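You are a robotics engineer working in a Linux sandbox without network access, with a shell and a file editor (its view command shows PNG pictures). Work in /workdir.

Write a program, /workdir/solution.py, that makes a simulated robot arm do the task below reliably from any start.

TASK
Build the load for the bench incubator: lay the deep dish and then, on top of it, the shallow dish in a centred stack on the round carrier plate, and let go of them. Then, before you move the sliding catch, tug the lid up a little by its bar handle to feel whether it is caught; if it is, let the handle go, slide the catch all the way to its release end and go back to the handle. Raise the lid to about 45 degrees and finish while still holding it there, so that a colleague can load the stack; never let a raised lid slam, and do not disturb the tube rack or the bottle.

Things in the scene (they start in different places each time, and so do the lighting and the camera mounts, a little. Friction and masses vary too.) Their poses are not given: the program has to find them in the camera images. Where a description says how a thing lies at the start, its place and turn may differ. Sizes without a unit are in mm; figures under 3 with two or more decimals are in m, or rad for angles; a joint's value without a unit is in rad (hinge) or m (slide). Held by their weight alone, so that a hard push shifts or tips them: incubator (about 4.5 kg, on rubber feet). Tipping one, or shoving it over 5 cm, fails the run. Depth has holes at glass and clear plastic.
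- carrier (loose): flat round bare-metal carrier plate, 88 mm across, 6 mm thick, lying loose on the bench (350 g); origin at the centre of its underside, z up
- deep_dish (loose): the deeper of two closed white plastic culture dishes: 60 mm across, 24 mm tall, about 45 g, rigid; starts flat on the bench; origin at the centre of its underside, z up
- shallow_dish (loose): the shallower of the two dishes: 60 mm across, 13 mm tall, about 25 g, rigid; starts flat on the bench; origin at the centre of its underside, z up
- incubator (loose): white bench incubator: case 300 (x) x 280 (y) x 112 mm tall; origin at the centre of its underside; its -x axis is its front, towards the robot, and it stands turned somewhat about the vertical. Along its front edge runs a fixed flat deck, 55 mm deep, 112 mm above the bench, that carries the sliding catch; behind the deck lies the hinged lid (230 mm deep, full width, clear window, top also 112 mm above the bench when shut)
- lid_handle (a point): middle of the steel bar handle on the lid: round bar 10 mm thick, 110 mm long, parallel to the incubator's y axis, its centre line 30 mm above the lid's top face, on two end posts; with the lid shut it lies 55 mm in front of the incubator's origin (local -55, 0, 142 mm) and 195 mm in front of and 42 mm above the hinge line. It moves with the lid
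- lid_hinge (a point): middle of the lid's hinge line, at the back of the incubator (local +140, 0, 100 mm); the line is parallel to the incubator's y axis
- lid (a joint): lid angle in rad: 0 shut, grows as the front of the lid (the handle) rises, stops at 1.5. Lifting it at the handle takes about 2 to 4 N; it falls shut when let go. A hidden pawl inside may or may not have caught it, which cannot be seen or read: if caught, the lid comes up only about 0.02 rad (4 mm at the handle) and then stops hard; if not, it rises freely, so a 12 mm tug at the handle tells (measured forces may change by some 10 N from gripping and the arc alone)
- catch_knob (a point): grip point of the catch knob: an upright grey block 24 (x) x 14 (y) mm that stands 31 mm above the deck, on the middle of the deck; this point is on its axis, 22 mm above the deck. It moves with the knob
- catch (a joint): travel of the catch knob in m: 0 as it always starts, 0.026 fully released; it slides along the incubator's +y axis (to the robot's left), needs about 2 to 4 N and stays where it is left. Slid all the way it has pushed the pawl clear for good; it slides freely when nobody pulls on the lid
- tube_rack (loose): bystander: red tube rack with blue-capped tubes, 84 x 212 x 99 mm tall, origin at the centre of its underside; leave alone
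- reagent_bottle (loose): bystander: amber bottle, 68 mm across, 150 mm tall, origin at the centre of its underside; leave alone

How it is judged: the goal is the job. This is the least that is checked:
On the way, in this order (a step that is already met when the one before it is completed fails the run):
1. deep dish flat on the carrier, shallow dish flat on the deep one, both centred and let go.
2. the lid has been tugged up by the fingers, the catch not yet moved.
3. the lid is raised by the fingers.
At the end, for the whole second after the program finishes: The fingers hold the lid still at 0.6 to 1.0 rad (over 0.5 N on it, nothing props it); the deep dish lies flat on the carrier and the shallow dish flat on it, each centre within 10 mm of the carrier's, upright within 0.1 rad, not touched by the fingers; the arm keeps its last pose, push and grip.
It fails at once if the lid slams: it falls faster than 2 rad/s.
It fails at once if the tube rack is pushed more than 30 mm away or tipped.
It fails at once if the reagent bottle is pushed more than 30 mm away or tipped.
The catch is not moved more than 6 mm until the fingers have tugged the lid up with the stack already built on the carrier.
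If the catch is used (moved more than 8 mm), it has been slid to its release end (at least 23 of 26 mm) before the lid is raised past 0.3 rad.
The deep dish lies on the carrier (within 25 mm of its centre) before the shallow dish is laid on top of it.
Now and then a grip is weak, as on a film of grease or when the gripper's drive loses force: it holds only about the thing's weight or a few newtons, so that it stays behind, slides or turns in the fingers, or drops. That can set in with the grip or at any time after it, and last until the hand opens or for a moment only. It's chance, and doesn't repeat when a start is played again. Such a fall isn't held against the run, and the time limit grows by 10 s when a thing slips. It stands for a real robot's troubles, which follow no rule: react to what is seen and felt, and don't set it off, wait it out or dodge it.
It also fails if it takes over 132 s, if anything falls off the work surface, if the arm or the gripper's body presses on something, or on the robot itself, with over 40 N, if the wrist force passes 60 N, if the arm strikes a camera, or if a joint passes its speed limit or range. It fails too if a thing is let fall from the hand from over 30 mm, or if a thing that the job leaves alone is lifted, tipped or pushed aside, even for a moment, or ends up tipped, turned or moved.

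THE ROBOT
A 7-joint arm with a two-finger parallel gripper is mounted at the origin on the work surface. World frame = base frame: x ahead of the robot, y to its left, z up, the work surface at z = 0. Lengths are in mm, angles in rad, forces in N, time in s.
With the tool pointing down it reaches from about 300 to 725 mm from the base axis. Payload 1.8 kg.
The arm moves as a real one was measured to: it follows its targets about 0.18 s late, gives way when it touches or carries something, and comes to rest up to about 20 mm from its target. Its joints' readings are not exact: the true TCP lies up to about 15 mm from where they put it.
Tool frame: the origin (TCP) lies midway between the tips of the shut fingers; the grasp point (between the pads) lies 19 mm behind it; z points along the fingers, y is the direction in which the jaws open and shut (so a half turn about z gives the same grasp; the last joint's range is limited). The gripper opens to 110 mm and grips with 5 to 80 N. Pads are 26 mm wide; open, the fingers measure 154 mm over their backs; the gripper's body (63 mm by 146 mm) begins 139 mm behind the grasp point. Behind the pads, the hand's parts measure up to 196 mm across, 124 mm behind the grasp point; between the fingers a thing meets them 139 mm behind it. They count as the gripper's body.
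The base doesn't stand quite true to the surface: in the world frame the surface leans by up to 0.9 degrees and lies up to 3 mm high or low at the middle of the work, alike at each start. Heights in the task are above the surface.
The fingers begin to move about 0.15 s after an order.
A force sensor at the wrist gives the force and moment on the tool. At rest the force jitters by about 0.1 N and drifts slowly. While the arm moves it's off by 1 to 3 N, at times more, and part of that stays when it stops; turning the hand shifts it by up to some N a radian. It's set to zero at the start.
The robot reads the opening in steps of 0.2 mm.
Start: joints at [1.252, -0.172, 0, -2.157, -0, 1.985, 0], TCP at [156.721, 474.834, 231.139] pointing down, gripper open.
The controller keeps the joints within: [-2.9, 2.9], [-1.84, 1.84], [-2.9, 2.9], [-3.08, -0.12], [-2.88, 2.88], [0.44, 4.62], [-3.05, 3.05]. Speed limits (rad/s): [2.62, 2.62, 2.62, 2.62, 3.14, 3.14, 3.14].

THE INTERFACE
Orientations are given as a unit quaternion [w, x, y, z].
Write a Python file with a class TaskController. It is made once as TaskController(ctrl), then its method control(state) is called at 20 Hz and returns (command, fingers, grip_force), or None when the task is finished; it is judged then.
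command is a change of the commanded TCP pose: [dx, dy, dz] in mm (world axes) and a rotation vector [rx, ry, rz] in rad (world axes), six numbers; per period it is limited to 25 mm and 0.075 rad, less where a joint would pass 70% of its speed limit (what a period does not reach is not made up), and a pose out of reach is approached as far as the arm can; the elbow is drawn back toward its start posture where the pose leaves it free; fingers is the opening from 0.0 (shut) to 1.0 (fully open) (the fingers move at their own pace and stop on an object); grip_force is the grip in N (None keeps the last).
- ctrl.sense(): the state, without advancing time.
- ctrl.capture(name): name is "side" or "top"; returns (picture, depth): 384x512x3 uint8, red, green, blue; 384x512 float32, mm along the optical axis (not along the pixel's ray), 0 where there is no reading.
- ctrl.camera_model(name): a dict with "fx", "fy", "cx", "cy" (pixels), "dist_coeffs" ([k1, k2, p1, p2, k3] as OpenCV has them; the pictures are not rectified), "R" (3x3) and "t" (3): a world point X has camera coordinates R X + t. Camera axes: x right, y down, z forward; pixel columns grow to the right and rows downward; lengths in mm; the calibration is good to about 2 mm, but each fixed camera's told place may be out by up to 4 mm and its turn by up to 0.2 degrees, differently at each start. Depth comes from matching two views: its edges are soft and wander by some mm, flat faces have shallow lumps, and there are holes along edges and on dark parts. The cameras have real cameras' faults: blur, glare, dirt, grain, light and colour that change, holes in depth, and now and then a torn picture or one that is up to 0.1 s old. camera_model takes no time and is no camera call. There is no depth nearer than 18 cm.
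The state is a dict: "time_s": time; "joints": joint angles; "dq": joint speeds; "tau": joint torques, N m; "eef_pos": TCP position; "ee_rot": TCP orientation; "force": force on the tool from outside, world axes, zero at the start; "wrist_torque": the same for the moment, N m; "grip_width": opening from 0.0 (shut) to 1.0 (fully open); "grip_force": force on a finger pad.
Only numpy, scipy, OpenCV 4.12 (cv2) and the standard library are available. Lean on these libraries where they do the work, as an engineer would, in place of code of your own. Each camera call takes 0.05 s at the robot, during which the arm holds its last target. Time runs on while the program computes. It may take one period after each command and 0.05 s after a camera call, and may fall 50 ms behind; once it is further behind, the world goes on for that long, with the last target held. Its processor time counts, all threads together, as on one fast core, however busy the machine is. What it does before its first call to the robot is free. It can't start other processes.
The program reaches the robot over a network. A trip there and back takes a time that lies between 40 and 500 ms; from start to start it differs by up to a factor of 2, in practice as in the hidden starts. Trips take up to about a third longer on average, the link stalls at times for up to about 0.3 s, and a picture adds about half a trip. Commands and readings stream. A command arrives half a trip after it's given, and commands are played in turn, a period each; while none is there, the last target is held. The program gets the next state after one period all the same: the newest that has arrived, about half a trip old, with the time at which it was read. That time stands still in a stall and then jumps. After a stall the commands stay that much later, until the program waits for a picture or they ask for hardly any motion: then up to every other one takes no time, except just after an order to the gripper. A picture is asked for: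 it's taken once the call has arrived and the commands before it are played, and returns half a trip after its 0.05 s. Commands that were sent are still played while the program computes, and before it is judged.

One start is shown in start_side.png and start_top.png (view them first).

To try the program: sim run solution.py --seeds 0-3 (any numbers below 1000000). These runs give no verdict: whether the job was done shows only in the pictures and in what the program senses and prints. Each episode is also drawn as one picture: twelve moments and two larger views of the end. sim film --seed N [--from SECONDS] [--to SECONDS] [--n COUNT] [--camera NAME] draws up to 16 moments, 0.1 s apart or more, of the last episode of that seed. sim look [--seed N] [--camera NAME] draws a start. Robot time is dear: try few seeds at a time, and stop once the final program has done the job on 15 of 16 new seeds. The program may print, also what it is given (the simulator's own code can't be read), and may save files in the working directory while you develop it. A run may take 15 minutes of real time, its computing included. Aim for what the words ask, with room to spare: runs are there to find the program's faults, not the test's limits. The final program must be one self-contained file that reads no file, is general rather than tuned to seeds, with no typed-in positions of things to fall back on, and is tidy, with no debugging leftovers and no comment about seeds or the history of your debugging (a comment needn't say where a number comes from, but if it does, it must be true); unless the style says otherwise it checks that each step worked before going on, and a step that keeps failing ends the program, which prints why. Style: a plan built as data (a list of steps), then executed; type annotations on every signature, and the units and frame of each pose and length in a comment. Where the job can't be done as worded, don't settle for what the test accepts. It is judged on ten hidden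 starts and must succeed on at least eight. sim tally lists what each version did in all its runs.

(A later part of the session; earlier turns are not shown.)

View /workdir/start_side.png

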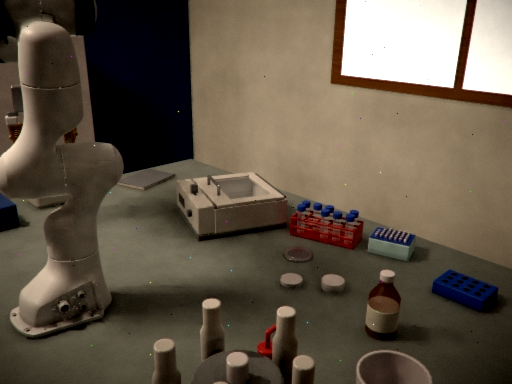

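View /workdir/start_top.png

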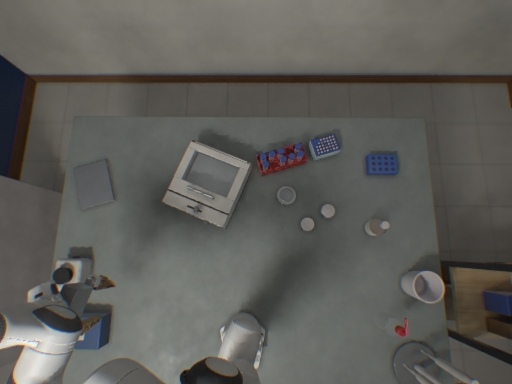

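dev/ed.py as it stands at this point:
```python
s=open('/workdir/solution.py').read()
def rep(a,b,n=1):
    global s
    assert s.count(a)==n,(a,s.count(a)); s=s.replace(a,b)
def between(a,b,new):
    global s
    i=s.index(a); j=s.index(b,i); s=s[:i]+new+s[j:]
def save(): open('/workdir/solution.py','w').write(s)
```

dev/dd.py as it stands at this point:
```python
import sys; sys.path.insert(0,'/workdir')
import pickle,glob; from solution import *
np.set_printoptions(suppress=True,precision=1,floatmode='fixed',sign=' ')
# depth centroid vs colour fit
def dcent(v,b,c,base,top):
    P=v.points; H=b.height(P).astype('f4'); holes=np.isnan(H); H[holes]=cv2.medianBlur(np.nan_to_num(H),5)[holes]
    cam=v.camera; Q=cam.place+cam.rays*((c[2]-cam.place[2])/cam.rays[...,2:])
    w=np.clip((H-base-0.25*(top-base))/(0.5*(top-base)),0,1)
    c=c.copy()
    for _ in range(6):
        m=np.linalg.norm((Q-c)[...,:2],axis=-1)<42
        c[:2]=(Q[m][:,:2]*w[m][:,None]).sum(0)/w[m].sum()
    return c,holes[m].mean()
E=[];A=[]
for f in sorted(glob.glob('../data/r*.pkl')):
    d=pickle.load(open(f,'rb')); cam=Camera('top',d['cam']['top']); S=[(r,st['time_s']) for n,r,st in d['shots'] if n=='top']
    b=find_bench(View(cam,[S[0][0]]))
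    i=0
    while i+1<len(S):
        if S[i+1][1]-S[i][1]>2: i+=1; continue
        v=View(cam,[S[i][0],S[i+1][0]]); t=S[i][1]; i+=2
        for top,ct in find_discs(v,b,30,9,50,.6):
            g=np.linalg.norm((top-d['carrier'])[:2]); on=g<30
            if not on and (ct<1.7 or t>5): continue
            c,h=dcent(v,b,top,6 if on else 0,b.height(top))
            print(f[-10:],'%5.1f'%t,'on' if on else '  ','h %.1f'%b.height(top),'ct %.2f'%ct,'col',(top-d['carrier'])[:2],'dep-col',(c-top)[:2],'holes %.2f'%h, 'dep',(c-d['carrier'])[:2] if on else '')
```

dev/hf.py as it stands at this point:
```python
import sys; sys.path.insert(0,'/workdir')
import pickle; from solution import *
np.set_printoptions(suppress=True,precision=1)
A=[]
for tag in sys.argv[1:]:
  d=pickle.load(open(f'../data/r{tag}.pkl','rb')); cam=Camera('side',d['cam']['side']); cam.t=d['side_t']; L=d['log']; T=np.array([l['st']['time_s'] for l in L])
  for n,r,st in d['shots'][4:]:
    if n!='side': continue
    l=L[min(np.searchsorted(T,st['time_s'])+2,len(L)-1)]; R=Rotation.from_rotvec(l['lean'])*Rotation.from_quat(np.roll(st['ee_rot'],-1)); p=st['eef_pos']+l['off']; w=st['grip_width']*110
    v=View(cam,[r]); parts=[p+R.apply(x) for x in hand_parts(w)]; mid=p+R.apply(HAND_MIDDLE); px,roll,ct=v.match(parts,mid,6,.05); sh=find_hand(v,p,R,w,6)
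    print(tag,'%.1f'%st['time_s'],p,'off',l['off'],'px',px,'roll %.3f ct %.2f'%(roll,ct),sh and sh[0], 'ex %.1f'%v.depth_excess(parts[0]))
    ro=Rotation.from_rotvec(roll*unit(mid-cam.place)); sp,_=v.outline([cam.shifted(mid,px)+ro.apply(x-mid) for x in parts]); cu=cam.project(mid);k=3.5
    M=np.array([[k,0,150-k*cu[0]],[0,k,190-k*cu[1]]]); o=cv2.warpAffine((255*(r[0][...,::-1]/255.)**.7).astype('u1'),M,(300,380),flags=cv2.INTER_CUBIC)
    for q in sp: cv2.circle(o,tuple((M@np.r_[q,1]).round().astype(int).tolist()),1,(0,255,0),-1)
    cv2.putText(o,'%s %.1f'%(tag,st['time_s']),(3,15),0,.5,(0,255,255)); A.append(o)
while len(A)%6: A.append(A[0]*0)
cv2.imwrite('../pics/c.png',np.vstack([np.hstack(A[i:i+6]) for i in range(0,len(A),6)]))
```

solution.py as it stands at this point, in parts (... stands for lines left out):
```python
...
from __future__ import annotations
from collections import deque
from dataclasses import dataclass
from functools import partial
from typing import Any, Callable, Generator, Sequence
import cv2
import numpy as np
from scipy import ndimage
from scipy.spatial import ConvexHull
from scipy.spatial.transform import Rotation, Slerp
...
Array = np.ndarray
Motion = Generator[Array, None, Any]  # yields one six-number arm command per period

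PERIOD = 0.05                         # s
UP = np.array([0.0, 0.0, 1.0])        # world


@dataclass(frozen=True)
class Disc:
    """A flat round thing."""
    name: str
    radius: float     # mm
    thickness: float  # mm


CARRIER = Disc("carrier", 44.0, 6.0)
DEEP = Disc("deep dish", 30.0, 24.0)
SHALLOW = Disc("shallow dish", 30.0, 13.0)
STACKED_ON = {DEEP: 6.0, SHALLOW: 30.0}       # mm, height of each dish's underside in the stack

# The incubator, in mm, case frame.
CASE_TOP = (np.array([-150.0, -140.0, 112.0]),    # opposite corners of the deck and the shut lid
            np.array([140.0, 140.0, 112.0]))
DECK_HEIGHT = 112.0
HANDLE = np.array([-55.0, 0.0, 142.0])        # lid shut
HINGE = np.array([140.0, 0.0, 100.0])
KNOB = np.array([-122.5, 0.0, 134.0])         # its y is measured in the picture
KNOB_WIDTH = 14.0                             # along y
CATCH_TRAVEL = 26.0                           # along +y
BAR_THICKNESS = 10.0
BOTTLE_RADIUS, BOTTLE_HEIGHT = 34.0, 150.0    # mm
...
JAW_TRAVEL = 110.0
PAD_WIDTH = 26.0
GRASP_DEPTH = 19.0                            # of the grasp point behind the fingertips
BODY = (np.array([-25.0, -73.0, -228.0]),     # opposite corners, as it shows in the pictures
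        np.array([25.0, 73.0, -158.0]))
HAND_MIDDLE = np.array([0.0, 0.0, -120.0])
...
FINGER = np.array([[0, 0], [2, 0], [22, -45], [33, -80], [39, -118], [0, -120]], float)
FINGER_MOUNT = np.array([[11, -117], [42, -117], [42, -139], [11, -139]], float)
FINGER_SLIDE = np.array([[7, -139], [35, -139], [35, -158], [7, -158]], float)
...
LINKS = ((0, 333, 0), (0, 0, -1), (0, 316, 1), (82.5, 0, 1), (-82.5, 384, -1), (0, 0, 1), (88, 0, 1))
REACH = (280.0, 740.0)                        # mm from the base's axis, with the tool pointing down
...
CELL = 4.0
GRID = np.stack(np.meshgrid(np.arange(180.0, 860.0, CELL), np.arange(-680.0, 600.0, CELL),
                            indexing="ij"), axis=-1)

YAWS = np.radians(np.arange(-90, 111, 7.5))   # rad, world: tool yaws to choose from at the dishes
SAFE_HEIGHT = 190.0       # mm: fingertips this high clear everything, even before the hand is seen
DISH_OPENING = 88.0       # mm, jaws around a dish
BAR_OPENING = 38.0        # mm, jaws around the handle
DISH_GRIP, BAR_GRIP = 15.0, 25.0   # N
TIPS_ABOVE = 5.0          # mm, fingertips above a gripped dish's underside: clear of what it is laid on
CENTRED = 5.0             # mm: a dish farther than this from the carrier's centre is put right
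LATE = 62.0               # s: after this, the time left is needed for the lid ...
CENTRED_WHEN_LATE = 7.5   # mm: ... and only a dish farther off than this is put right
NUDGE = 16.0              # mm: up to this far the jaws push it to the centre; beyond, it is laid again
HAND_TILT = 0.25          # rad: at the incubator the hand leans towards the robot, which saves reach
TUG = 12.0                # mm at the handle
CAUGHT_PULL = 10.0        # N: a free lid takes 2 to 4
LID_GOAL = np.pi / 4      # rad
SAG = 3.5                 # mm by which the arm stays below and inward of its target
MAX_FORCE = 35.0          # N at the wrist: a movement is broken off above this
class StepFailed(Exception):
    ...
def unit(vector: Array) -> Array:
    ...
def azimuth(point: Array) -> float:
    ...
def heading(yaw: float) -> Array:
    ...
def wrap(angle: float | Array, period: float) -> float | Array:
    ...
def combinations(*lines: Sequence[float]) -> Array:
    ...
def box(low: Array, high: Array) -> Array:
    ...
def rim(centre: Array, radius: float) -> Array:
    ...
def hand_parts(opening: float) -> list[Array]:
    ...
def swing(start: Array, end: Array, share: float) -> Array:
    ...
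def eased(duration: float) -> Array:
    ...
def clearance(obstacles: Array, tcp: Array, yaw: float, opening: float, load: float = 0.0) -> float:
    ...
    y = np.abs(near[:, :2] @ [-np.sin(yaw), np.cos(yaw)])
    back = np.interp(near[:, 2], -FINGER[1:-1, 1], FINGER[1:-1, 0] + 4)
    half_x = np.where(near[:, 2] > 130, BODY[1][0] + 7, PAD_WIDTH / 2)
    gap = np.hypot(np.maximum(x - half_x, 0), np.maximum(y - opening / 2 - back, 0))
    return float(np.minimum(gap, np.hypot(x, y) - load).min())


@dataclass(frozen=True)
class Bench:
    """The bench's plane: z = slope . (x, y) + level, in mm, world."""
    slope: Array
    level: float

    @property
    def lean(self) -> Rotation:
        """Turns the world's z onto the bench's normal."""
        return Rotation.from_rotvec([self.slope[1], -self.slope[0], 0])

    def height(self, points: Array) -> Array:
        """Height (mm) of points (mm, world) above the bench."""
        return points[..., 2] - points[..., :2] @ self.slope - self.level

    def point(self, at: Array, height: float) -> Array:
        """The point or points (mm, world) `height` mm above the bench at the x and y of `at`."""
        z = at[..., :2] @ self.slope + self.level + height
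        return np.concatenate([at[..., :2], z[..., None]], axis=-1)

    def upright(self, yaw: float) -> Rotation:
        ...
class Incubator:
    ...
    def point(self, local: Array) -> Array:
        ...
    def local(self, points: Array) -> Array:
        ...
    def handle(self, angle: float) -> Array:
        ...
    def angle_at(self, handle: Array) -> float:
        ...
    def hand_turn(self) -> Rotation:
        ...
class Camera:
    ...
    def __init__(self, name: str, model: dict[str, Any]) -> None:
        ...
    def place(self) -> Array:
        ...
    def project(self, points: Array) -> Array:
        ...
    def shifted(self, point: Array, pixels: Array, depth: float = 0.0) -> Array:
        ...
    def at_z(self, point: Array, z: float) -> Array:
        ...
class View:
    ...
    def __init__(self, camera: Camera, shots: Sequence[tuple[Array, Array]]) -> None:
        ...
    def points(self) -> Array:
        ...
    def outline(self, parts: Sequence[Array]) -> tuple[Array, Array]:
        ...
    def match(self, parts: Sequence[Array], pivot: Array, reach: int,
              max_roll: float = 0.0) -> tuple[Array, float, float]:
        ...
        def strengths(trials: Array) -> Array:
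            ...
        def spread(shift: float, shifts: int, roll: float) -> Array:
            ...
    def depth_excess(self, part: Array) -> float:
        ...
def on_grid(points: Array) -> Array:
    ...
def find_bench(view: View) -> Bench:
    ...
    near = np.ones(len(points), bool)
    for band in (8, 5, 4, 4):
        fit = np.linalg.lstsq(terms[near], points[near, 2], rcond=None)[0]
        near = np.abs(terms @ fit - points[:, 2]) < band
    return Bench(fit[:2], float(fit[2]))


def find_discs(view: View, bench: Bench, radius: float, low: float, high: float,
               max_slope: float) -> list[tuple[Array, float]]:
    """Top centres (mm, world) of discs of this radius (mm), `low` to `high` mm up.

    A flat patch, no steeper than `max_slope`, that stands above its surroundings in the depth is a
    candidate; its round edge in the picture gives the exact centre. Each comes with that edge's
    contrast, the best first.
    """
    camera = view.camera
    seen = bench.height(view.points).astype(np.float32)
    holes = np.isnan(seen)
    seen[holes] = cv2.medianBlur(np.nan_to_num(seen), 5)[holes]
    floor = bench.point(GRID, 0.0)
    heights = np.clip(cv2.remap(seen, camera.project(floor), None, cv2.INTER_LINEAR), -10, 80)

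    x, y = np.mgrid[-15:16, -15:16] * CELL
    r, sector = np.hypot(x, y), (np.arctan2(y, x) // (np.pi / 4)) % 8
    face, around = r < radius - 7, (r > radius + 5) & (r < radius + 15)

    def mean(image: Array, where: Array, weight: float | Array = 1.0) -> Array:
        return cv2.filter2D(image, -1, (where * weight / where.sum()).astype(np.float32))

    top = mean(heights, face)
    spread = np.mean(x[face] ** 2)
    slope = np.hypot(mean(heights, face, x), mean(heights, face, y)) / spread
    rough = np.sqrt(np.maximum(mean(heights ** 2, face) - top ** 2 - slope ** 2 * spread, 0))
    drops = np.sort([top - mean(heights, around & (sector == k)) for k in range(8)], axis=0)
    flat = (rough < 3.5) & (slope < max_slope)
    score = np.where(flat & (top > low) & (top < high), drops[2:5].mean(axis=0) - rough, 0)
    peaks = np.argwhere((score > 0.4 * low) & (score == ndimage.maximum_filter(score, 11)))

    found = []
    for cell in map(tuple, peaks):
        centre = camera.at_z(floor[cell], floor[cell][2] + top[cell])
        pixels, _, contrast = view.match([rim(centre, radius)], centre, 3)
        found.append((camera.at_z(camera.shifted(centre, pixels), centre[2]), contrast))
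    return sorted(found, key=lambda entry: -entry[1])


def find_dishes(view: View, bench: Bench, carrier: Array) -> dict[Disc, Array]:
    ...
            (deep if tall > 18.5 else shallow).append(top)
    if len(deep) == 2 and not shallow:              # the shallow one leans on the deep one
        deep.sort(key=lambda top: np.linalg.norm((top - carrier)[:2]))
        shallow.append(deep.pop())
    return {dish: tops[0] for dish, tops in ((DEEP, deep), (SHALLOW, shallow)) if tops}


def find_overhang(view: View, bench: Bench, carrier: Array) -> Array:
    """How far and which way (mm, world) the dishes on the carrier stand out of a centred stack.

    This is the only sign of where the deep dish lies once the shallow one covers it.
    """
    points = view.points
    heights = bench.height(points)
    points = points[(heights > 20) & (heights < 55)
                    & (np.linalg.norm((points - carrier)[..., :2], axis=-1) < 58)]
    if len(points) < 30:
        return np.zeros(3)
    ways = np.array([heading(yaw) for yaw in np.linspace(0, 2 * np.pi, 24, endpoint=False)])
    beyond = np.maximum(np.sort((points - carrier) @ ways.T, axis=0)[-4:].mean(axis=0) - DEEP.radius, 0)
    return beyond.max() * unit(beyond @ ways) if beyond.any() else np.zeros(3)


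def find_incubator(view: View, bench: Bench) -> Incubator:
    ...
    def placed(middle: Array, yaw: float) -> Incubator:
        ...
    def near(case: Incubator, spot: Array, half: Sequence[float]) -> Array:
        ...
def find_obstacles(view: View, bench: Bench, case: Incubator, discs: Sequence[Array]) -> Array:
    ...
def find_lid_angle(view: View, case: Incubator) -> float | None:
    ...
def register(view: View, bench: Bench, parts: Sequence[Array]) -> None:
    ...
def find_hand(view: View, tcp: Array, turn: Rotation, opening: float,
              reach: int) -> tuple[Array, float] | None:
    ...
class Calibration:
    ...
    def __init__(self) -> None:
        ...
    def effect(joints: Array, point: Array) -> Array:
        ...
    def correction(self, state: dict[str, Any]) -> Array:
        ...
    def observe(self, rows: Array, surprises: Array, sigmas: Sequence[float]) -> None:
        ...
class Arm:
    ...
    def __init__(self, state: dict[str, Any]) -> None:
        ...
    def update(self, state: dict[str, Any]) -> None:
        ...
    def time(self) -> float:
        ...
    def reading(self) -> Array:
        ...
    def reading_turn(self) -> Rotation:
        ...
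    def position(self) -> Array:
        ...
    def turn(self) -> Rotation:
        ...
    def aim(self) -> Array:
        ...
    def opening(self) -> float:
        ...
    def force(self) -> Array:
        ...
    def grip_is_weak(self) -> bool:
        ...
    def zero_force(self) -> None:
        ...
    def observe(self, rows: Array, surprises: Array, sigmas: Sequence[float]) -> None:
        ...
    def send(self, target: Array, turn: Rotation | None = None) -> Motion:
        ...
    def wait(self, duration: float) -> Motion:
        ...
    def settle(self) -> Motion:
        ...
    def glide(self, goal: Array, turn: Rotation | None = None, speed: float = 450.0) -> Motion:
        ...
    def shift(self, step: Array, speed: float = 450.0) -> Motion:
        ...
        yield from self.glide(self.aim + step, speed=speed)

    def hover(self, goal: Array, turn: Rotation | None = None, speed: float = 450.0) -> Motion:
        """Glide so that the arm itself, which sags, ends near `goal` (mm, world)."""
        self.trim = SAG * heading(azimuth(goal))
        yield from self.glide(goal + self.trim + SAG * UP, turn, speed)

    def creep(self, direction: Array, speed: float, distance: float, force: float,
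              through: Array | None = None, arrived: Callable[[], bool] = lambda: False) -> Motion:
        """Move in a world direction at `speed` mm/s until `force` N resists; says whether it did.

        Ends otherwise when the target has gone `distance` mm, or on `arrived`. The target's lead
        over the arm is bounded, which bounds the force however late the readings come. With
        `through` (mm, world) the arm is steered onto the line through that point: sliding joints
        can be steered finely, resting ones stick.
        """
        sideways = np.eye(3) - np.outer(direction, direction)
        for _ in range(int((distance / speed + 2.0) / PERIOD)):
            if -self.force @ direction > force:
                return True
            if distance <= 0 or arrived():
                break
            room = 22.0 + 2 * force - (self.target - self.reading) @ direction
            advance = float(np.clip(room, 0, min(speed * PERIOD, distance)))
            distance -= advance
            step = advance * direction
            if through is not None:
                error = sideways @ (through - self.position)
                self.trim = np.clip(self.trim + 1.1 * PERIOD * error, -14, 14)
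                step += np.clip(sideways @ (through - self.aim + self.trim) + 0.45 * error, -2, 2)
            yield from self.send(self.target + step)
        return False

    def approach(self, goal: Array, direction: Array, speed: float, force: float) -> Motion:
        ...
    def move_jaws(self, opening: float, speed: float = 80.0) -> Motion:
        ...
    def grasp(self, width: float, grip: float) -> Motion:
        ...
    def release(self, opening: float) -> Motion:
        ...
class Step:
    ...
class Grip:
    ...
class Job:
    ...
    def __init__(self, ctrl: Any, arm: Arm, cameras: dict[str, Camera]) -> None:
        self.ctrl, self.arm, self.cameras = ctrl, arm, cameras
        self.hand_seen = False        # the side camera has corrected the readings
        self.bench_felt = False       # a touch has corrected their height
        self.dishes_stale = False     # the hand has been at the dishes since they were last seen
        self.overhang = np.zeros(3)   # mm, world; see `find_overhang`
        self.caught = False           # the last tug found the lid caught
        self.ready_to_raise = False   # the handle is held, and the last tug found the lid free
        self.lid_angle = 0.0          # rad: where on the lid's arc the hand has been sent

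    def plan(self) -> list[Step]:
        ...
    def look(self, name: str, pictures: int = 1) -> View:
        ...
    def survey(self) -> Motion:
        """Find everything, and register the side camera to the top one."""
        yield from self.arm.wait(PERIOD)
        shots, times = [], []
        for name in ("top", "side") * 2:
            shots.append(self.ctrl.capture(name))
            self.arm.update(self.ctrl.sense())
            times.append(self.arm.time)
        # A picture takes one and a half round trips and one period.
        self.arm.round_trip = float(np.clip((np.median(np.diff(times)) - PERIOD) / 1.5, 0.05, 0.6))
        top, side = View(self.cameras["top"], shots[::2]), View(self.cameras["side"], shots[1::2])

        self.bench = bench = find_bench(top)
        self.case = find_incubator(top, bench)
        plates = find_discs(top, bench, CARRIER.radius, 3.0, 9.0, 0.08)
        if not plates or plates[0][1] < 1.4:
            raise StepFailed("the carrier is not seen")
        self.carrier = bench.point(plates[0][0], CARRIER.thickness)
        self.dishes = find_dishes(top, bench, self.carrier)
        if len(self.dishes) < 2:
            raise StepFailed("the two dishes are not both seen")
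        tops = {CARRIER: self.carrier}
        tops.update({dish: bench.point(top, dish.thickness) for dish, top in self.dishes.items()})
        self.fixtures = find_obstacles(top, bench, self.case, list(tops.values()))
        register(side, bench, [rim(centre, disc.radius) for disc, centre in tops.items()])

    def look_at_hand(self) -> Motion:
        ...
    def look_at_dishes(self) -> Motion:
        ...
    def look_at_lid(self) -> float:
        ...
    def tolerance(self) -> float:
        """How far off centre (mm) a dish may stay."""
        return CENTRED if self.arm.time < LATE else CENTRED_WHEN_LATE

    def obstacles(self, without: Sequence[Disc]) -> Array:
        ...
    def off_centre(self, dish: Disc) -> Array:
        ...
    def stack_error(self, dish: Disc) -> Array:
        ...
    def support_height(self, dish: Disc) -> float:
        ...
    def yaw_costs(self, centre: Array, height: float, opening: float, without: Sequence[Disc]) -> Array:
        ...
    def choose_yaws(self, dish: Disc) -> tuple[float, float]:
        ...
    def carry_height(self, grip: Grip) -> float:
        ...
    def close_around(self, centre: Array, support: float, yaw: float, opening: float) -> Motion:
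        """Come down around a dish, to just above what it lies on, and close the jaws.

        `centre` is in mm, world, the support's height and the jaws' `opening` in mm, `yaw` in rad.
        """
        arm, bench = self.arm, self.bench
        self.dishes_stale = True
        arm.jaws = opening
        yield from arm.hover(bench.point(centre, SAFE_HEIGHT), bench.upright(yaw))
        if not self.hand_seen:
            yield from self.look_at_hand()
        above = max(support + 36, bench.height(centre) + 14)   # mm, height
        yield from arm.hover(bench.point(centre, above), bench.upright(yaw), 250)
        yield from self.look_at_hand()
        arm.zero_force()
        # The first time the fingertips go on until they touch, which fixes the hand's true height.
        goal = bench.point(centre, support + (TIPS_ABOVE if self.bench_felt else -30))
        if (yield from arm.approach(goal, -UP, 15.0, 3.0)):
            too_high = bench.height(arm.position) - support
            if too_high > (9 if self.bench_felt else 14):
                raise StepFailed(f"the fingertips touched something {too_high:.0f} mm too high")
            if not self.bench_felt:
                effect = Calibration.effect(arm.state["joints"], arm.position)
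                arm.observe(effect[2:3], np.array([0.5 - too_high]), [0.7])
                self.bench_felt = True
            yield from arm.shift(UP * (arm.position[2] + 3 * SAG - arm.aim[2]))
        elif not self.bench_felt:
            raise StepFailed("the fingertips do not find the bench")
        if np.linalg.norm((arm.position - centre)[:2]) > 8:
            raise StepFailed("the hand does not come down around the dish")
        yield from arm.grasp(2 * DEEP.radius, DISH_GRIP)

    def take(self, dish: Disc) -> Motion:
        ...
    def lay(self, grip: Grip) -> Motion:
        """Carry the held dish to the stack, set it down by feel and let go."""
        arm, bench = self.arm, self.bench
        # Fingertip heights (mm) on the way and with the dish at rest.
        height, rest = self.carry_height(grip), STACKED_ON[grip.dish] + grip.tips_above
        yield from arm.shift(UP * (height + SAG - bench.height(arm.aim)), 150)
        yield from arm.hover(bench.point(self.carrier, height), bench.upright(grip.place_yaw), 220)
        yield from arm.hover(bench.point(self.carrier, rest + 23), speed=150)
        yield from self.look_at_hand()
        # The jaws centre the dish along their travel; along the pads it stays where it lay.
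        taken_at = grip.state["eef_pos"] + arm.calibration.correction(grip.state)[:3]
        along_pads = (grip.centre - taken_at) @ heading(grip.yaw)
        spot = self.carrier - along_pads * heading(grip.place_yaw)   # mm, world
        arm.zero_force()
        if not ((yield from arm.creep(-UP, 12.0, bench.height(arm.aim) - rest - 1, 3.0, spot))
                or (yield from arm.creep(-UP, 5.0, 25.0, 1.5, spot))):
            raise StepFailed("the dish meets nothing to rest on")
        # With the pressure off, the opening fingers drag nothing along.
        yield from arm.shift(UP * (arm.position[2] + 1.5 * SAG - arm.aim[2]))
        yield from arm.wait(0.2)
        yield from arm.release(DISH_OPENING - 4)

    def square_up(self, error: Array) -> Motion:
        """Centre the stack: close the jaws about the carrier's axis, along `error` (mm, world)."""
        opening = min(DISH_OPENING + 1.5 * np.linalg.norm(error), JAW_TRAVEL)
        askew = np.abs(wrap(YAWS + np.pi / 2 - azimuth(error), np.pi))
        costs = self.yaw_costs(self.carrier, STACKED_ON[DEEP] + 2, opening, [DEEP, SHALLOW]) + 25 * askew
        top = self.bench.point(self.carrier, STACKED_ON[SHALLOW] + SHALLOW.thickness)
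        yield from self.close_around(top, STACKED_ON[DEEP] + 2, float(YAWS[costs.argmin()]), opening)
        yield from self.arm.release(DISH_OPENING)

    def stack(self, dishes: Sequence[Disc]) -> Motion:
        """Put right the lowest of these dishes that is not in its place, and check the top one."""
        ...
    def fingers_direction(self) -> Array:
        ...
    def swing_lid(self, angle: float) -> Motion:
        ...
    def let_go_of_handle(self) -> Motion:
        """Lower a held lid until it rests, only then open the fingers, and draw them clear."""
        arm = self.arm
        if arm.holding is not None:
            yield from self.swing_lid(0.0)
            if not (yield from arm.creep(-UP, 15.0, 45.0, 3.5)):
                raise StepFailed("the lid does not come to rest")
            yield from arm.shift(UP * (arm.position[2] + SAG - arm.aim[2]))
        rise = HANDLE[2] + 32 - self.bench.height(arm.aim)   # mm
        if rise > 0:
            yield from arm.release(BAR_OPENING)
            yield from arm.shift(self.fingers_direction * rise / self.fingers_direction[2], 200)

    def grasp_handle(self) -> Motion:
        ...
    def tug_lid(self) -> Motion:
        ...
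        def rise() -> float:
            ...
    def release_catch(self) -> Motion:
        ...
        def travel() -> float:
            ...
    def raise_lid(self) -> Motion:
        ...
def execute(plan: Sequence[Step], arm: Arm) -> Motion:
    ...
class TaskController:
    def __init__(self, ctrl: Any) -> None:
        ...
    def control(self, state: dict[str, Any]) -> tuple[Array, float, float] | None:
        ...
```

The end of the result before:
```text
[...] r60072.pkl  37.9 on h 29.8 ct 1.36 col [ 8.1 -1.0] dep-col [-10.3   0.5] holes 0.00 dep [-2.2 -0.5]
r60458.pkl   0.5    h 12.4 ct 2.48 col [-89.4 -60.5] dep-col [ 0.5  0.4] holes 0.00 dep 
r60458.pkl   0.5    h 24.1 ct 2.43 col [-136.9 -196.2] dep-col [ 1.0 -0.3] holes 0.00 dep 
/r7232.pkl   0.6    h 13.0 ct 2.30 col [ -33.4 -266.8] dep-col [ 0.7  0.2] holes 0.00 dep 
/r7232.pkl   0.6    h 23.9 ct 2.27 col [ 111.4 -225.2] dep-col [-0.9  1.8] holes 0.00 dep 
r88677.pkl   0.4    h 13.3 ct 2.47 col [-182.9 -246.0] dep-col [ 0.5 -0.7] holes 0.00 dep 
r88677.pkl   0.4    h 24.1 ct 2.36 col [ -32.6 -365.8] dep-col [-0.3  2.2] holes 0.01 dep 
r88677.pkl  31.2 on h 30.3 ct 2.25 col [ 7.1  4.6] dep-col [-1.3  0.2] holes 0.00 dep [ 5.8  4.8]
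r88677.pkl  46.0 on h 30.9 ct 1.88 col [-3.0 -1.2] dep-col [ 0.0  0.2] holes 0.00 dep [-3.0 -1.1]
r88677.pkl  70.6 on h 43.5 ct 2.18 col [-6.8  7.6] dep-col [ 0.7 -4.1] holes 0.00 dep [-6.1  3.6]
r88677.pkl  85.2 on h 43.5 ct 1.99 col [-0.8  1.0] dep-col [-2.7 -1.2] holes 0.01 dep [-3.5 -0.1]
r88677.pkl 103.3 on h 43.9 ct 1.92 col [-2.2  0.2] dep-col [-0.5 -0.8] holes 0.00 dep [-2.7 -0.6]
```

```bash
cd /workdir/dev && cat > dd2.py <<'EOF'
import sys; sys.path.insert(0,'/workdir')
import pickle,glob; from solution import *
np.set_printoptions(suppress=True,precision=1,floatmode='fixed',sign=' ')
def dcent(v,b,c,drop):
    P=v.points; H=b.height(P).astype('f4'); holes=np.isnan(H); H[holes]=cv2.medianBlur(np.nan_to_num(H),5)[holes]
    cam=v.camera; Q=cam.place+cam.rays*((c[2]-cam.place[2])/cam.rays[...,2:])
    w=np.clip((H-b.height(c))/drop+1,0,1)
    c=c.copy()
    for _ in range(6):
        m=np.linalg.norm((Q-c)[...,:2],axis=-1)<42
        c[:2]=(Q[m][:,:2]*w[m][:,None]).sum(0)/w[m].sum()
    return c
A=[]
for f in sorted(glob.glob('../data/r*.pkl')):
    d=pickle.load(open(f,'rb')); cam=Camera('top',d['cam']['top']); S=[(r,st['time_s']) for n,r,st in d['shots'] if n=='top']
    b=find_bench(View(cam,[S[0][0]])); C=d['carrier']
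    i=0
    while i+1<len(S):
        if S[i+1][1]-S[i][1]>2: i+=1; continue
        v=View(cam,[S[i][0],S[i+1][0]]); t=S[i][1]; im=(S[i][0][0]/2+S[i+1][0][0]/2); i+=2
        for top,ct in find_discs(v,b,30,9,50,.6):
            if np.linalg.norm((top-C)[:2])>30: continue
            c=dcent(v,b,top,11)
            px,_,_=v.match([rim(c,30)],c,0); h=cam.at_z(cam.shifted(c,px),c[2])
            print(f[-10:],'%5.1f'%t,'h %.1f'%b.height(top),'col',(top-C)[:2],'dep',(c-C)[:2],'climb',(h-C)[:2],'over',find_overhang(v,b,C)[:2])
            cu=cam.project(C+[0,0,20]); k=10
            T=np.array([[k,0,120-k*cu[0]],[0,k,120-k*cu[1]]]); o=cv2.warpAffine(im[...,::-1].astype('f4'),T,(240,240),flags=cv2.INTER_CUBIC)
            o=cv2.normalize(o,None,0,255,cv2.NORM_MINMAX).astype('u1')
            for cc,co in((c,(255,0,0)),(h,(0,0,255))):
                for q in cam.project(rim(cc,30)): cv2.circle(o,tuple((T@np.r_[q,1]).round().astype(int).tolist()),1,co,-1)
            cv2.putText(o,'%s %.0f'%(f[-9:-4],t),(3,15),0,.5,(0,255,255)); A.append(o)
while len(A)%7: A.append(A[0]*0)
cv2.imwrite('../pics/c.png',np.vstack([np.hstack(A[i:i+7]) for i in range(0,len(A),7)]))
EOF
python3 dd2.py
python3 - <<'EOF'
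import pickle,glob,numpy as np
np.set_printoptions(suppress=True,precision=1,floatmode='fixed',sign=' ',linewidth=200)
for f in sorted(glob.glob('/workdir/data/r*.pkl')):
    d=pickle.load(open(f,'rb')); L=d['log']
    for i in range(1,len(L)):
        if L[i-1]['w'].endswith('lay/creep') and not L[i]['w'].endswith('lay/creep'):
            j=i
            while j<len(L)-1 and L[j]['st']['grip_width']*110<66: j+=1
            p=lambda k:L[k]['st']['eef_pos']+L[k]['off']
            r=p(i)[:2]/np.linalg.norm(p(i)[:2]); B=np.array([[r[0],r[1],0],[-r[1],r[0],0],[0,0,1]])
            print(f[-9:],'%.1f'%L[i]['st']['time_s'],'R %.0f'%np.linalg.norm(p(i)[:2]),'contact',(p(i)-d['carrier'])[:2],'lead(r,t,z)',B@(L[i]['target']-L[i]['st']['eef_pos']),'drift',B@(p(j)-p(i)),'lead after',B@(L[j]['target']-L[j]['st']['eef_pos']),'Fz',max(L[k]['st']['force'][2]-L[k]['f0'][2] for k in range(i,j)).round(1), (L[j-4]['st']['force']-L[j-4]['f0']))
EOF
```

View /workdir/pics/c.png

```text
r13195.pkl  26.9 h 29.0 col [ 9.1  4.8] dep [ 9.3  4.8] climb [ 9.1  4.8] over [ 9.0  3.8]
r13195.pkl  41.5 h 29.0 col [-0.4 -1.7] dep [-1.8 -1.4] climb [-0.5 -1.8] over [ 0.0  0.0]
r13195.pkl  62.3 h 41.9 col [-6.9  7.0] dep [-6.4  5.7] climb [-7.0  7.2] over [-4.3  4.9]
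r13195.pkl  75.8 h 41.9 col [-1.4 -0.5] dep [-2.0  0.2] climb [-1.3 -0.6] over [ 1.2  0.3]
r13195.pkl 117.8 h 42.2 col [-1.9 -0.7] dep [-1.1  0.6] climb [-1.7 -0.7] over [-0.4 -0.1]
r16065.pkl  24.8 h 30.0 col [ 2.2  0.9] dep [ 0.7  1.3] climb [ 2.2  0.9] over [ 2.3 -0.2]
r16065.pkl  43.6 h 42.6 col [-1.5  0.7] dep [-2.8  0.5] climb [-1.7  0.6] over [ 0.6 -0.2]
r16065.pkl  60.3 h 41.9 col [-1.5  0.3] dep [-2.4  0.1] climb [-1.5  0.7] over [ 0.4 -0.1]
/r3297.pkl  24.6 h 30.7 col [ 2.6 -1.8] dep [ 0.7 -1.7] climb [ 2.7 -1.6] over [ 0.0  0.0]
/r3297.pkl  44.2 h 43.1 col [ 2.1 -0.1] dep [-0.6  0.4] climb [ 2.3 -0.3] over [ 1.5  1.4]
/r3297.pkl  60.5 h 43.0 col [ 2.1 -0.1] dep [-0.5  0.3] climb [ 2.4 -0.1] over [ 1.9  1.8]
r38394.pkl  26.5 h 28.9 col [ 3.1 -0.2] dep [ 0.4  0.1] climb [ 3.3 -0.4] over [ 0.2  0.0]
r38394.pkl  40.4 h 28.5 col [ 3.2 -0.3] dep [ 0.3  0.1] climb [ 3.4 -0.1] over [ 0.4 -0.0]
r38394.pkl  60.1 h 41.7 col [ 1.9 -0.2] dep [-1.9 -0.6] climb [ 1.9 -0.1] over [ 1.3 -0.7]
r38394.pkl 103.1 h 40.9 col [ 2.1 -0.2] dep [-1.4 -0.4] climb [ 2.2 -0.2] over [ 0.9 -0.7]
r57805.pkl  40.7 h 29.3 col [ 0.3 -2.2] dep [-0.1 -2.4] climb [ 0.3 -2.2] over [ 0.0  0.0]
r57805.pkl  61.6 h 42.4 col [ 0.6 -0.7] dep [-0.6 -1.0] climb [ 0.7 -0.5] over [ 2.6  0.4]
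r58423.pkl  27.4 h 30.0 col [ 7.1 -0.4] dep [ 6.0 -0.3] climb [ 7.1 -0.1] over [ 4.6 -1.0]
r58423.pkl  43.8 h 30.0 col [-0.7  0.3] dep [ 0.2 -0.7] climb [-0.5  0.4] over [ 0.0  0.0]
r60072.pkl  25.1 h 30.0 col [ 8.2 -0.8] dep [-0.1 -1.7] climb [ 5.4 -0.6] over [ 0.0  0.0]
r60072.pkl  37.9 h 29.8 col [ 8.1 -1.0] dep [-2.9 -1.0] climb [ 2.5 -0.5] over [ 0.0  0.0]
r88677.pkl  31.2 h 30.3 col [ 7.1  4.6] dep [ 6.3  5.1] climb [ 7.0  4.7] over [ 6.1  4.0]
r88677.pkl  46.0 h 30.9 col [-3.0 -1.2] dep [-2.6 -1.0] climb [-3.1 -0.8] over [-1.6  0.1]
r88677.pkl  70.6 h 43.5 col [-6.8  7.6] dep [-5.6  5.4] climb [-6.7  7.8] over [-4.7  5.4]
r88677.pkl  85.2 h 43.5 col [-0.8  1.0] dep [-2.0  0.8] climb [-0.6  1.1] over [-1.4  0.8]
r88677.pkl 103.3 h 43.9 col [-2.2  0.2] dep [-1.3 -0.0] climb [-2.0  0.6] over [ 6.1  1.8]
13195.pkl 23.0 R 567 contact [ 9.5  6.5] lead(r,t,z) [ 4.0 -0.3 -4.8] drift [ 0.7 -0.1 -0.1] lead after [ 3.4 -0.2  5.3] Fz 2.9 [-0.2  0.1  0.2]
13195.pkl 58.4 R 550 contact [-8.4  7.0] lead(r,t,z) [ 4.8 -2.4 -4.9] drift [ 0.5 -0.1 -0.0] lead after [ 4.3 -2.4  5.2] Fz 3.1 [-0.3 -0.2  1.3]
16065.pkl 20.9 R 637 contact [-0.7 -0.7] lead(r,t,z) [10.5 -0.3 -2.0] drift [ 3.1 -0.2  1.8] lead after [ 7.5 -0.1  3.4] Fz 2.7 [-0.3  0.1  0.2]
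16065.pkl 39.8 R 636 contact [-1.6  0.3] lead(r,t,z) [ 6.1 -3.1 -1.9] drift [ 0.4  0.2  0.0] lead after [ 5.7 -3.3  5.2] Fz 1.8 [-0.1 -0.5  0.8]
r3297.pkl 20.8 R 490 contact [-1.1  0.7] lead(r,t,z) [ 8.8 -1.8 -4.6] drift [ 3.9 -0.2  0.3] lead after [ 5.0 -1.6  4.9] Fz 2.0 [-0.0  0.3  0.0]
r3297.pkl 40.5 R 492 contact [ 1.1  0.9] lead(r,t,z) [ 3.9 -3.6 -5.4] drift [ 0.4  0.1  0.0] lead after [ 3.5 -3.8  5.2] Fz 3.4 [-0.0 -0.1  1.3]
38394.pkl 22.7 R 518 contact [ 0.4  0.8] lead(r,t,z) [ 6.2 -2.4 -4.1] drift [ 0.8  0.1 -0.1] lead after [ 5.4 -2.5  5.3] Fz 2.9 [-0.3  0.3  1.4]
38394.pkl 56.2 R 517 contact [-1.1  0.4] lead(r,t,z) [ 6.2 -5.3 -5.0] drift [ 0.6 -0.1  0.1] lead after [ 5.7 -5.2  5.2] Fz 3.4 [-0.2  0.0  1.3]
57805.pkl 36.9 R 443 contact [-0.2 -0.5] lead(r,t,z) [ 2.3 -1.1 -4.9] drift [ 0.2  0.1 -0.9] lead after [ 2.1 -1.2  6.1] Fz 2.3 [ 0.0  0.2  0.7]
57805.pkl 57.9 R 443 contact [ 0.1  0.2] lead(r,t,z) [ 2.9 -2.1 -5.2] drift [ 0.2  0.1  0.0] lead after [ 2.7 -2.2  5.2] Fz 3.4 [-0.2  0.1  1.4]
58423.pkl 23.4 R 431 contact [-0.8  1.6] lead(r,t,z) [10.8 -1.9 -5.1] drift [ 5.9 -0.1  1.8] lead after [ 5.0 -1.7  3.3] Fz 3.4 [-0.0 -0.0 -0.0]
60072.pkl 21.3 R 469 contact [ 1.1  0.4] lead(r,t,z) [ 2.9 -3.0 -5.0] drift [ 0.8  0.0 -0.1] lead after [ 2.1 -3.1  5.3] Fz 2.8 [-0.2  0.2  1.1]
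60458.pkl 22.0 R 591 contact [ 0.9 -0.5] lead(r,t,z) [10.8 -0.1 -5.3] drift [ 1.7 -0.1  0.4] lead after [ 9.1  0.0  0.6] Fz 4.1 [-0.1  0.0  0.3]
60458.pkl 40.0 R 591 contact [ 0.8  0.9] lead(r,t,z) [10.4 -3.7 -6.8] drift [ 1.0  0.2  0.1] lead after [ 9.4 -3.9  0.9] Fz 4.8 [-0.2  0.1  0.4]
88677.pkl 26.8 R 610 contact [ 9.3  6.7] lead(r,t,z) [ 5.5  0.3 -4.5] drift [ 1.0 -0.2 -0.1] lead after [ 4.5  0.5  5.3] Fz 3.2 [-0.3 -0.2  1.3]
88677.pkl 66.2 R 597 contact [-3.3  7.8] lead(r,t,z) [-0.6  1.9 -4.7] drift [ 0.3  0.1  0.1] lead after [-0.9  1.8  5.1] Fz 5.8 [-0.3 -0.2  1.0]
```

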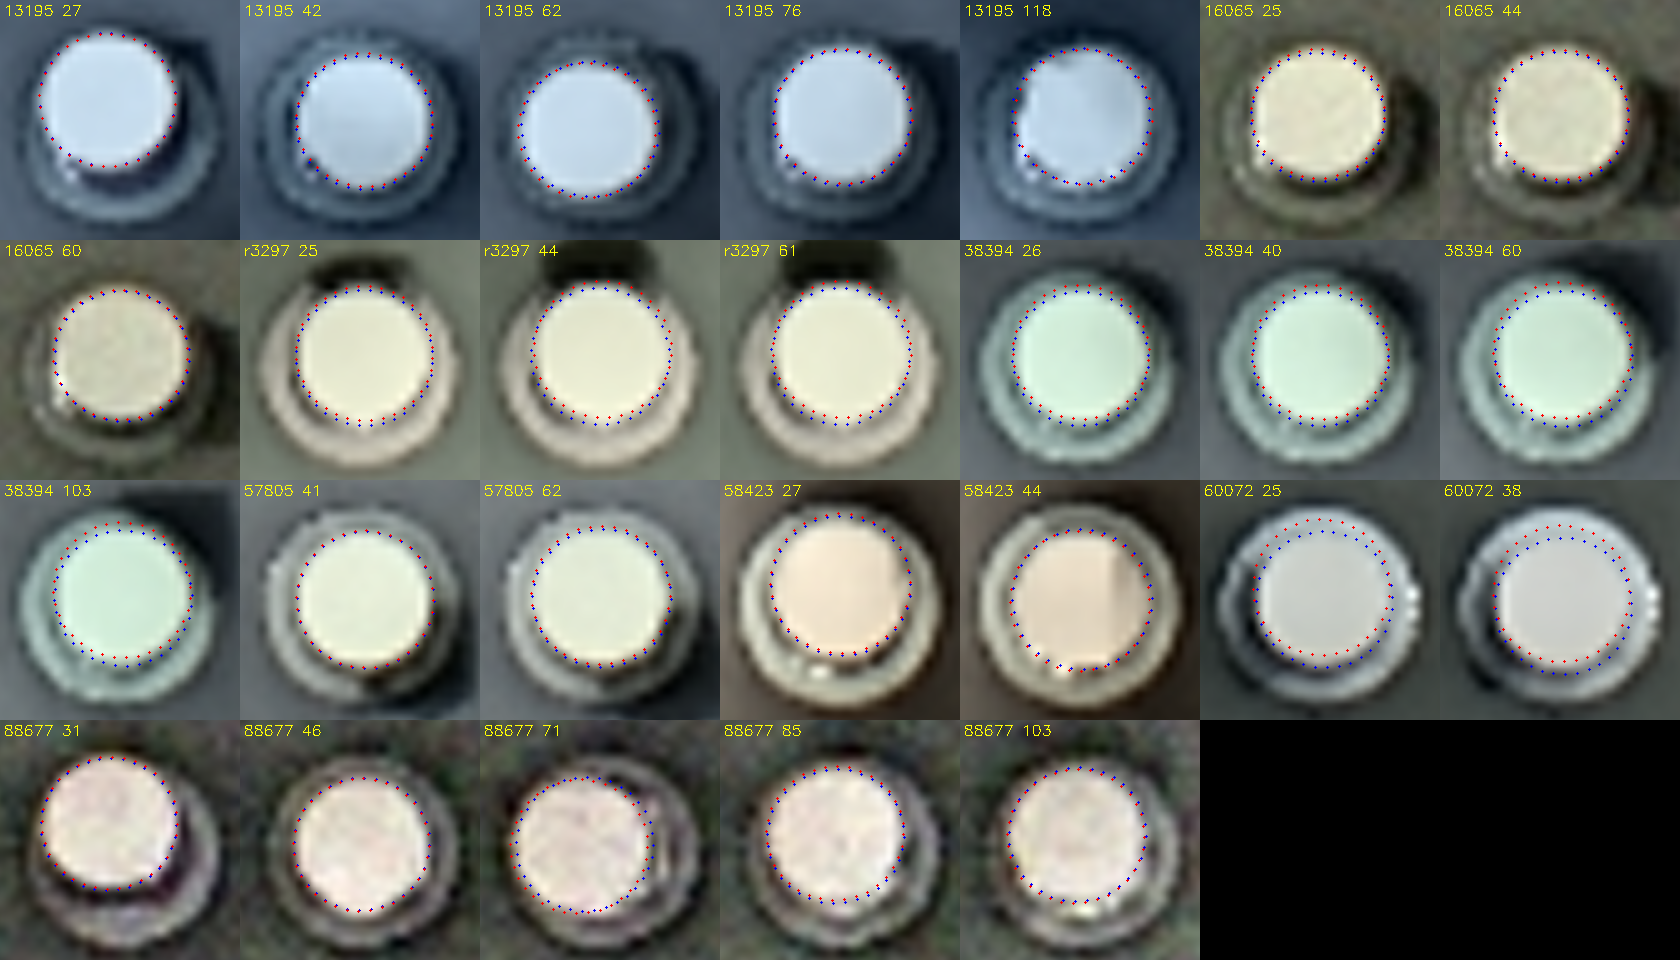

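```bash
cd /workdir/dev && cp ../solution.py v9_solution.py && cat > e10.py <<'EOF'
from ed import *
rep('''def find_discs(view: View, bench: Bench, radius: float, low: float, high: float,
               max_slope: float) -> list[tuple[Array, float]]:
    """Top centres (mm, world) of discs of this radius (mm), `low` to `high` mm up.

    A flat patch, no steeper than `max_slope`, that stands above its surroundings in the depth is a
    candidate; its round edge in the picture gives the exact centre. Each comes with that edge's
    contrast, the best first.
    """
''','''@dataclass(frozen=True)
class Sighting:
    """The centre of a disc's top face, measured in two ways."""
    by_depth: Array   # mm, world: the centroid of what stands that high
    by_edge: Array    # mm, world: from its round edge in the picture
    contrast: float   # of that edge; see `View.match`


def find_discs(view: View, bench: Bench, radius: float, low: float, high: float,
               max_slope: float) -> list[Sighting]:
    """Discs of this radius (mm) with their tops `low` to `high` mm up, the clearest first.

    A disc is a flat patch, no steeper than `max_slope`, that stands above its surroundings.
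    """
''')
between('''        centre = camera.at_z(floor[cell]''','''def find_overhang''','''        z = floor[cell][2] + top[cell]
        centre, centroid = camera.at_z(floor[cell], z), floor[cell]
        weights = np.clip(1 + (heights - top[cell]) / 11, 0, 1)
        for _ in range(3):
            near = np.hypot(*(GRID - centroid[:2]).T).T < radius + 12
            centroid = np.average(floor[near], axis=0, weights=weights[near])
        pixels, _, contrast = view.match([rim(centre, radius)], centre, 3)
        found.append(Sighting(camera.at_z(centroid, z), camera.at_z(camera.shifted(centre, pixels), z),
                              contrast))
    return sorted(found, key=lambda sighting: -sighting.contrast)


def find_dishes(view: View, bench: Bench, carrier: Array) -> dict[Disc, Array]:
    """Top centres (mm, world) of the dishes that show; `carrier` is its centre (mm, world)."""
    deep, shallow = [], []
    for seen in find_discs(view, bench, DEEP.radius, 9.0, 50.0, 0.6):
        gap = np.linalg.norm((seen.by_depth - carrier)[:2])
        # On the carrier a dish lies 6 mm higher, and with one edge on it about half that.
        tall = bench.height(seen.by_depth) - np.interp(gap, [42, 46, 72, 76], [6, 4, 3, 0])
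        if gap < CARRIER.radius:    # white on bright metal: the edge in the picture misleads
            (deep if 18.5 < tall < 30.5 else shallow).append(seen.by_depth)
        elif tall < 30.5 and seen.contrast > (1.3 if gap < 70 else 1.7):
            (deep if tall > 18.5 else shallow).append(seen.by_edge)
    if len(deep) == 2 and not shallow:              # the shallow one leans on the deep one
        deep.sort(key=lambda top: np.linalg.norm((top - carrier)[:2]))
        shallow.append(deep.pop())
    return {dish: tops[0] for dish, tops in ((DEEP, deep), (SHALLOW, shallow)) if tops}


''')
rep('''        if not plates or plates[0][1] < 1.4:''','''        if not plates or plates[0].contrast < 1.4:''')
rep('''bench.point(plates[0][0], CARRIER.thickness)''','''bench.point(plates[0].by_edge, CARRIER.thickness)''')
rep('''    def creep(self, direction''','''    def relax(self, lift: float = 0.0) -> Motion:
        """Take the target's lead away, so that the arm stays put without pressing; `lift` in mm."""
        yield from self.hover(self.position + lift * UP)

    def creep(self, direction''')
rep('''arm.shift(UP * (arm.position[2] + 3 * SAG - arm.aim[2]))''','''arm.relax(2 * SAG)''')
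rep('''arm.shift(UP * (arm.position[2] + 1.5 * SAG - arm.aim[2]))''','''arm.relax(SAG / 2)''')
rep('''arm.shift(UP * (arm.position[2] + SAG - arm.aim[2]))''','''arm.relax()''')
between('''CENTRED = 5.0''','''NUDGE =''','''CENTRED = 5.0             # mm: a dish farther than this from the carrier's centre is put right
NEARLY_CENTRED = 7.0      # mm: enough once it has been put right, or when time is short
LATE = 62.0               # s: after this, the time left is needed for the lid
''')
rep('''        return CENTRED if self.arm.time < LATE else CENTRED_WHEN_LATE''','''        return NEARLY_CENTRED if self.squared or self.arm.time > LATE else CENTRED''')
rep('''        self.overhang = np.zeros(3)   # mm''','''        self.squared = False          # the stack has been squared up since a dish was last laid
        self.overhang = np.zeros(3)   # mm''')
rep('''        yield from self.arm.release(DISH_OPENING)

    def stack''','''        yield from self.arm.release(DISH_OPENING)
        self.squared = True

    def stack''')
rep('''        yield from arm.release(DISH_OPENING - 4)
''','''        yield from arm.release(DISH_OPENING - 4)
        self.squared = False
''')
save()
EOF
python3 e10.py && cat > dd3.py <<'EOF'
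import sys; sys.path.insert(0,'/workdir')
import pickle,glob,time; from solution import *
np.set_printoptions(suppress=True,precision=1,floatmode='fixed',sign=' ')
for f in sorted(glob.glob('../data/r*.pkl')):
    if len(sys.argv)>1 and not any(a in f for a in sys.argv[1:]): continue
    d=pickle.load(open(f,'rb')); cam=Camera('top',d['cam']['top']); S=[(r,st['time_s']) for n,r,st in d['shots'] if n=='top']
    b=find_bench(View(cam,[S[0][0]])); C=d['carrier']
    i=0
    while i+1<len(S):
        if S[i+1][1]-S[i][1]>2: i+=1; continue
        v=View(cam,[S[i][0],S[i+1][0]]); t=S[i][1]; i+=2
        t0=time.time(); D=find_dishes(v,b,C); dt=time.time()-t0
        print(f[-10:],'%5.1f %.2fs'%(t,dt),{k.name:(p-C) for k,p in D.items()},'over',find_overhang(v,b,C)[:2])
EOF
python3 dd3.py
```

```text
r13195.pkl   0.5 0.07s {'deep dish': array([ -64.7, -250.3,   15.4]), 'shallow dish': array([  36.5, -174.5,    5.7])} over [ 0.0  0.0]
r13195.pkl  26.9 0.06s {'deep dish': array([  9.3,   4.8,  23.0]), 'shallow dish': array([  36.2, -174.5,    5.6])} over [ 9.0  3.8]
r13195.pkl  41.5 0.05s {'deep dish': array([-1.7, -1.3, 23.0]), 'shallow dish': array([  36.2, -174.7,    5.2])} over [ 0.0  0.0]
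r13195.pkl  62.3 0.05s {'shallow dish': array([-6.2,  5.3, 36.0])} over [-4.3  4.9]
r13195.pkl  75.8 0.05s {'shallow dish': array([-2.0,  0.1, 35.9])} over [ 1.2  0.3]
r13195.pkl 117.8 0.05s {'shallow dish': array([-1.1,  0.4, 36.2])} over [-0.4 -0.1]
r16065.pkl   0.5 0.06s {'deep dish': array([-247.2,  -63.2,   18.6]), 'shallow dish': array([  41.2, -138.8,    6.4])} over [ 0.0  0.0]
r16065.pkl  24.8 0.05s {'deep dish': array([  0.9,   1.3,  24.1]), 'shallow dish': array([  41.3, -139.1,    5.7])} over [ 2.3 -0.2]
r16065.pkl  43.6 0.05s {'shallow dish': array([-2.3,  0.5, 36.7])} over [ 0.6 -0.2]
r16065.pkl  60.3 0.05s {'shallow dish': array([-2.2,  0.1, 36.0])} over [ 0.4 -0.1]
/r3297.pkl   0.4 0.05s {'deep dish': array([ -78.6, -190.3,   16.8]), 'shallow dish': array([ 116.7, -127.8,    5.0])} over [ 0.0  0.0]
/r3297.pkl  24.6 0.05s {'deep dish': array([ 0.8, -1.7, 24.8]), 'shallow dish': array([ 116.8, -128.2,    4.6])} over [ 0.0  0.0]
/r3297.pkl  44.2 0.05s {'shallow dish': array([-0.4,  0.4, 37.2])} over [ 1.5  1.4]
/r3297.pkl  60.5 0.05s {'shallow dish': array([-0.4,  0.4, 37.1])} over [ 1.9  1.8]
r38394.pkl   0.4 0.05s {'deep dish': array([  68.7, -180.0,   16.0]), 'shallow dish': array([141.0, -91.0,   3.9])} over [ 0.0  0.0]
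r38394.pkl  26.5 0.05s {'deep dish': array([ 0.5, -0.1, 23.0]), 'shallow dish': array([141.4, -90.9,   3.7])} over [ 0.2  0.0]
r38394.pkl  40.4 0.05s {'deep dish': array([ 0.1, -0.1, 22.6]), 'shallow dish': array([142.0, -90.9,   4.0])} over [ 0.4 -0.0]
r38394.pkl  60.1 0.05s {'shallow dish': array([-2.0, -0.6, 35.8])} over [ 1.3 -0.7]
r38394.pkl 103.1 0.05s {'shallow dish': array([-1.4, -0.3, 35.0])} over [ 0.9 -0.7]
r57805.pkl   0.3 0.05s {'deep dish': array([ 125.2, -367.8,   15.3]), 'shallow dish': array([  55.8, -268.6,    5.8])} over [ 0.0  0.0]
r57805.pkl  19.6 0.05s {'deep dish': array([ 128.4, -370.0,   15.3]), 'shallow dish': array([  55.8, -268.9,    5.7])} over [ 0.0  0.0]
r57805.pkl  40.7 0.05s {'deep dish': array([ 0.2, -2.3, 23.2]), 'shallow dish': array([  55.8, -268.6,    5.8])} over [ 0.0  0.0]
r57805.pkl  61.6 0.05s {'shallow dish': array([-0.2, -0.7, 36.4])} over [ 2.6  0.4]
r58423.pkl   0.4 0.05s {'deep dish': array([ -66.2, -141.4,   16.9]), 'shallow dish': array([113.3, -52.8,   5.3])} over [ 0.0  0.0]
r58423.pkl  27.4 0.05s {'deep dish': array([ 6.1, -0.3, 24.1]), 'shallow dish': array([113.2, -53.1,   5.7])} over [ 4.6 -1.0]
r58423.pkl  43.8 0.06s {'deep dish': array([ 0.2, -0.4, 24.1]), 'shallow dish': array([113.4, -52.7,   5.4])} over [ 0.0  0.0]
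r60072.pkl   0.4 0.05s {'deep dish': array([ 138.5, -139.5,   15.0]), 'shallow dish': array([ -53.9, -166.8,    3.9])} over [ 0.0  0.0]
r60072.pkl  25.1 0.06s {'deep dish': array([ 0.1, -1.8, 24.0]), 'shallow dish': array([ -54.0, -166.7,    4.0])} over [ 0.0  0.0]
r60072.pkl  37.9 0.05s {'deep dish': array([-2.8, -0.8, 23.9]), 'shallow dish': array([ -53.9, -166.7,    4.4])} over [ 0.0  0.0]
r60458.pkl   0.5 0.05s {'deep dish': array([-136.9, -196.2,   16.8]), 'shallow dish': array([-89.4, -60.5,   6.2])} over [ 0.0  0.0]
/r7232.pkl   0.6 0.05s {'deep dish': array([ 111.4, -225.2,   16.1]), 'shallow dish': array([ -33.4, -266.8,    5.1])} over [ 0.0  0.0]
/r7232.pkl  51.5 0.05s {'deep dish': array([ 111.4, -225.3,   15.8]), 'shallow dish': array([ -33.1, -266.9,    4.9])} over [ 0.0  0.0]
/r7232.pkl  77.1 0.05s {'deep dish': array([ 111.1, -225.2,   16.1]), 'shallow dish': array([ -33.3, -266.9,    4.7])} over [ 0.0  0.0]
r88677.pkl   0.4 0.06s {'deep dish': array([ -32.6, -365.8,   16.3]), 'shallow dish': array([-182.9, -246.0,    6.7])} over [ 0.0  0.0]
r88677.pkl  31.2 0.05s {'deep dish': array([  6.1,   4.8,  24.3]), 'shallow dish': array([-183.0, -245.8,    7.0])} over [ 6.1  4.0]
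r88677.pkl  46.0 0.06s {'deep dish': array([-2.5, -1.2, 24.9]), 'shallow dish': array([-182.8, -245.8,    6.7])} over [-1.6  0.1]
r88677.pkl  70.6 0.05s {'shallow dish': array([-5.5,  4.9, 37.6])} over [-4.7  5.4]
r88677.pkl  85.2 0.05s {'shallow dish': array([-2.2,  0.4, 37.6])} over [-1.4  0.8]
r88677.pkl 103.3 0.05s {'shallow dish': array([-1.6, -0.4, 37.9])} over [ 6.1  1.8]
```

```bash
cd /workdir && python3 dev/mk.py && sim run dev/logged.py --seeds 102-103
```

```text
seed 102: ran (63.4 s, 0.46 s of it while the program computed)
  peaks (forces smoothed over 0.04 s; joint_speed as a share of its limit): {'wrist_N': 6.77, 'joint_speed': 0.29}
  printed:
      0.0 s  survey the bench
      1.6 s  lay the deep dish on the carrier
      the stack is centred within 1.3 mm
     25.5 s  lay the shallow dish on the deep one
      the stack is centred within 1.3 mm
     44.4 s  tug the lid
      tug: hand up 17.2 mm, lid up 17.2 mm, pull 2.9 N
      the lid is free
     56.2 s  raise the lid and hold it
      holding the lid at 42 degrees
     61.8 s  done
    log 60072 rt 0.25
seed 103: ran (69.86 s, 0.43 s of it while the program computed)
  peaks (forces smoothed over 0.04 s; joint_speed as a share of its limit): {'wrist_N': 11.1, 'joint_speed': 0.3}
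  printed:
      0.0 s  survey the bench
      2.4 s  lay the deep dish on the carrier
      the stack is centred within 4.5 mm
     27.4 s  lay the shallow dish on the deep one
      the stack is centred within 2.1 mm
     48.4 s  tug the lid
      tug: hand up 18.6 mm, lid up 18.5 mm, pull 2.6 N
      the lid is free
     61.8 s  raise the lid and hold it
      holding the lid at 43 degrees
     68.0 s  done
    log 58423 rt 0.40
seed 102 drawn, picture: /workdir/pics/film_27_102.png
seed 103 drawn, picture: /workdir/pics/film_27_103.png
2 run
```

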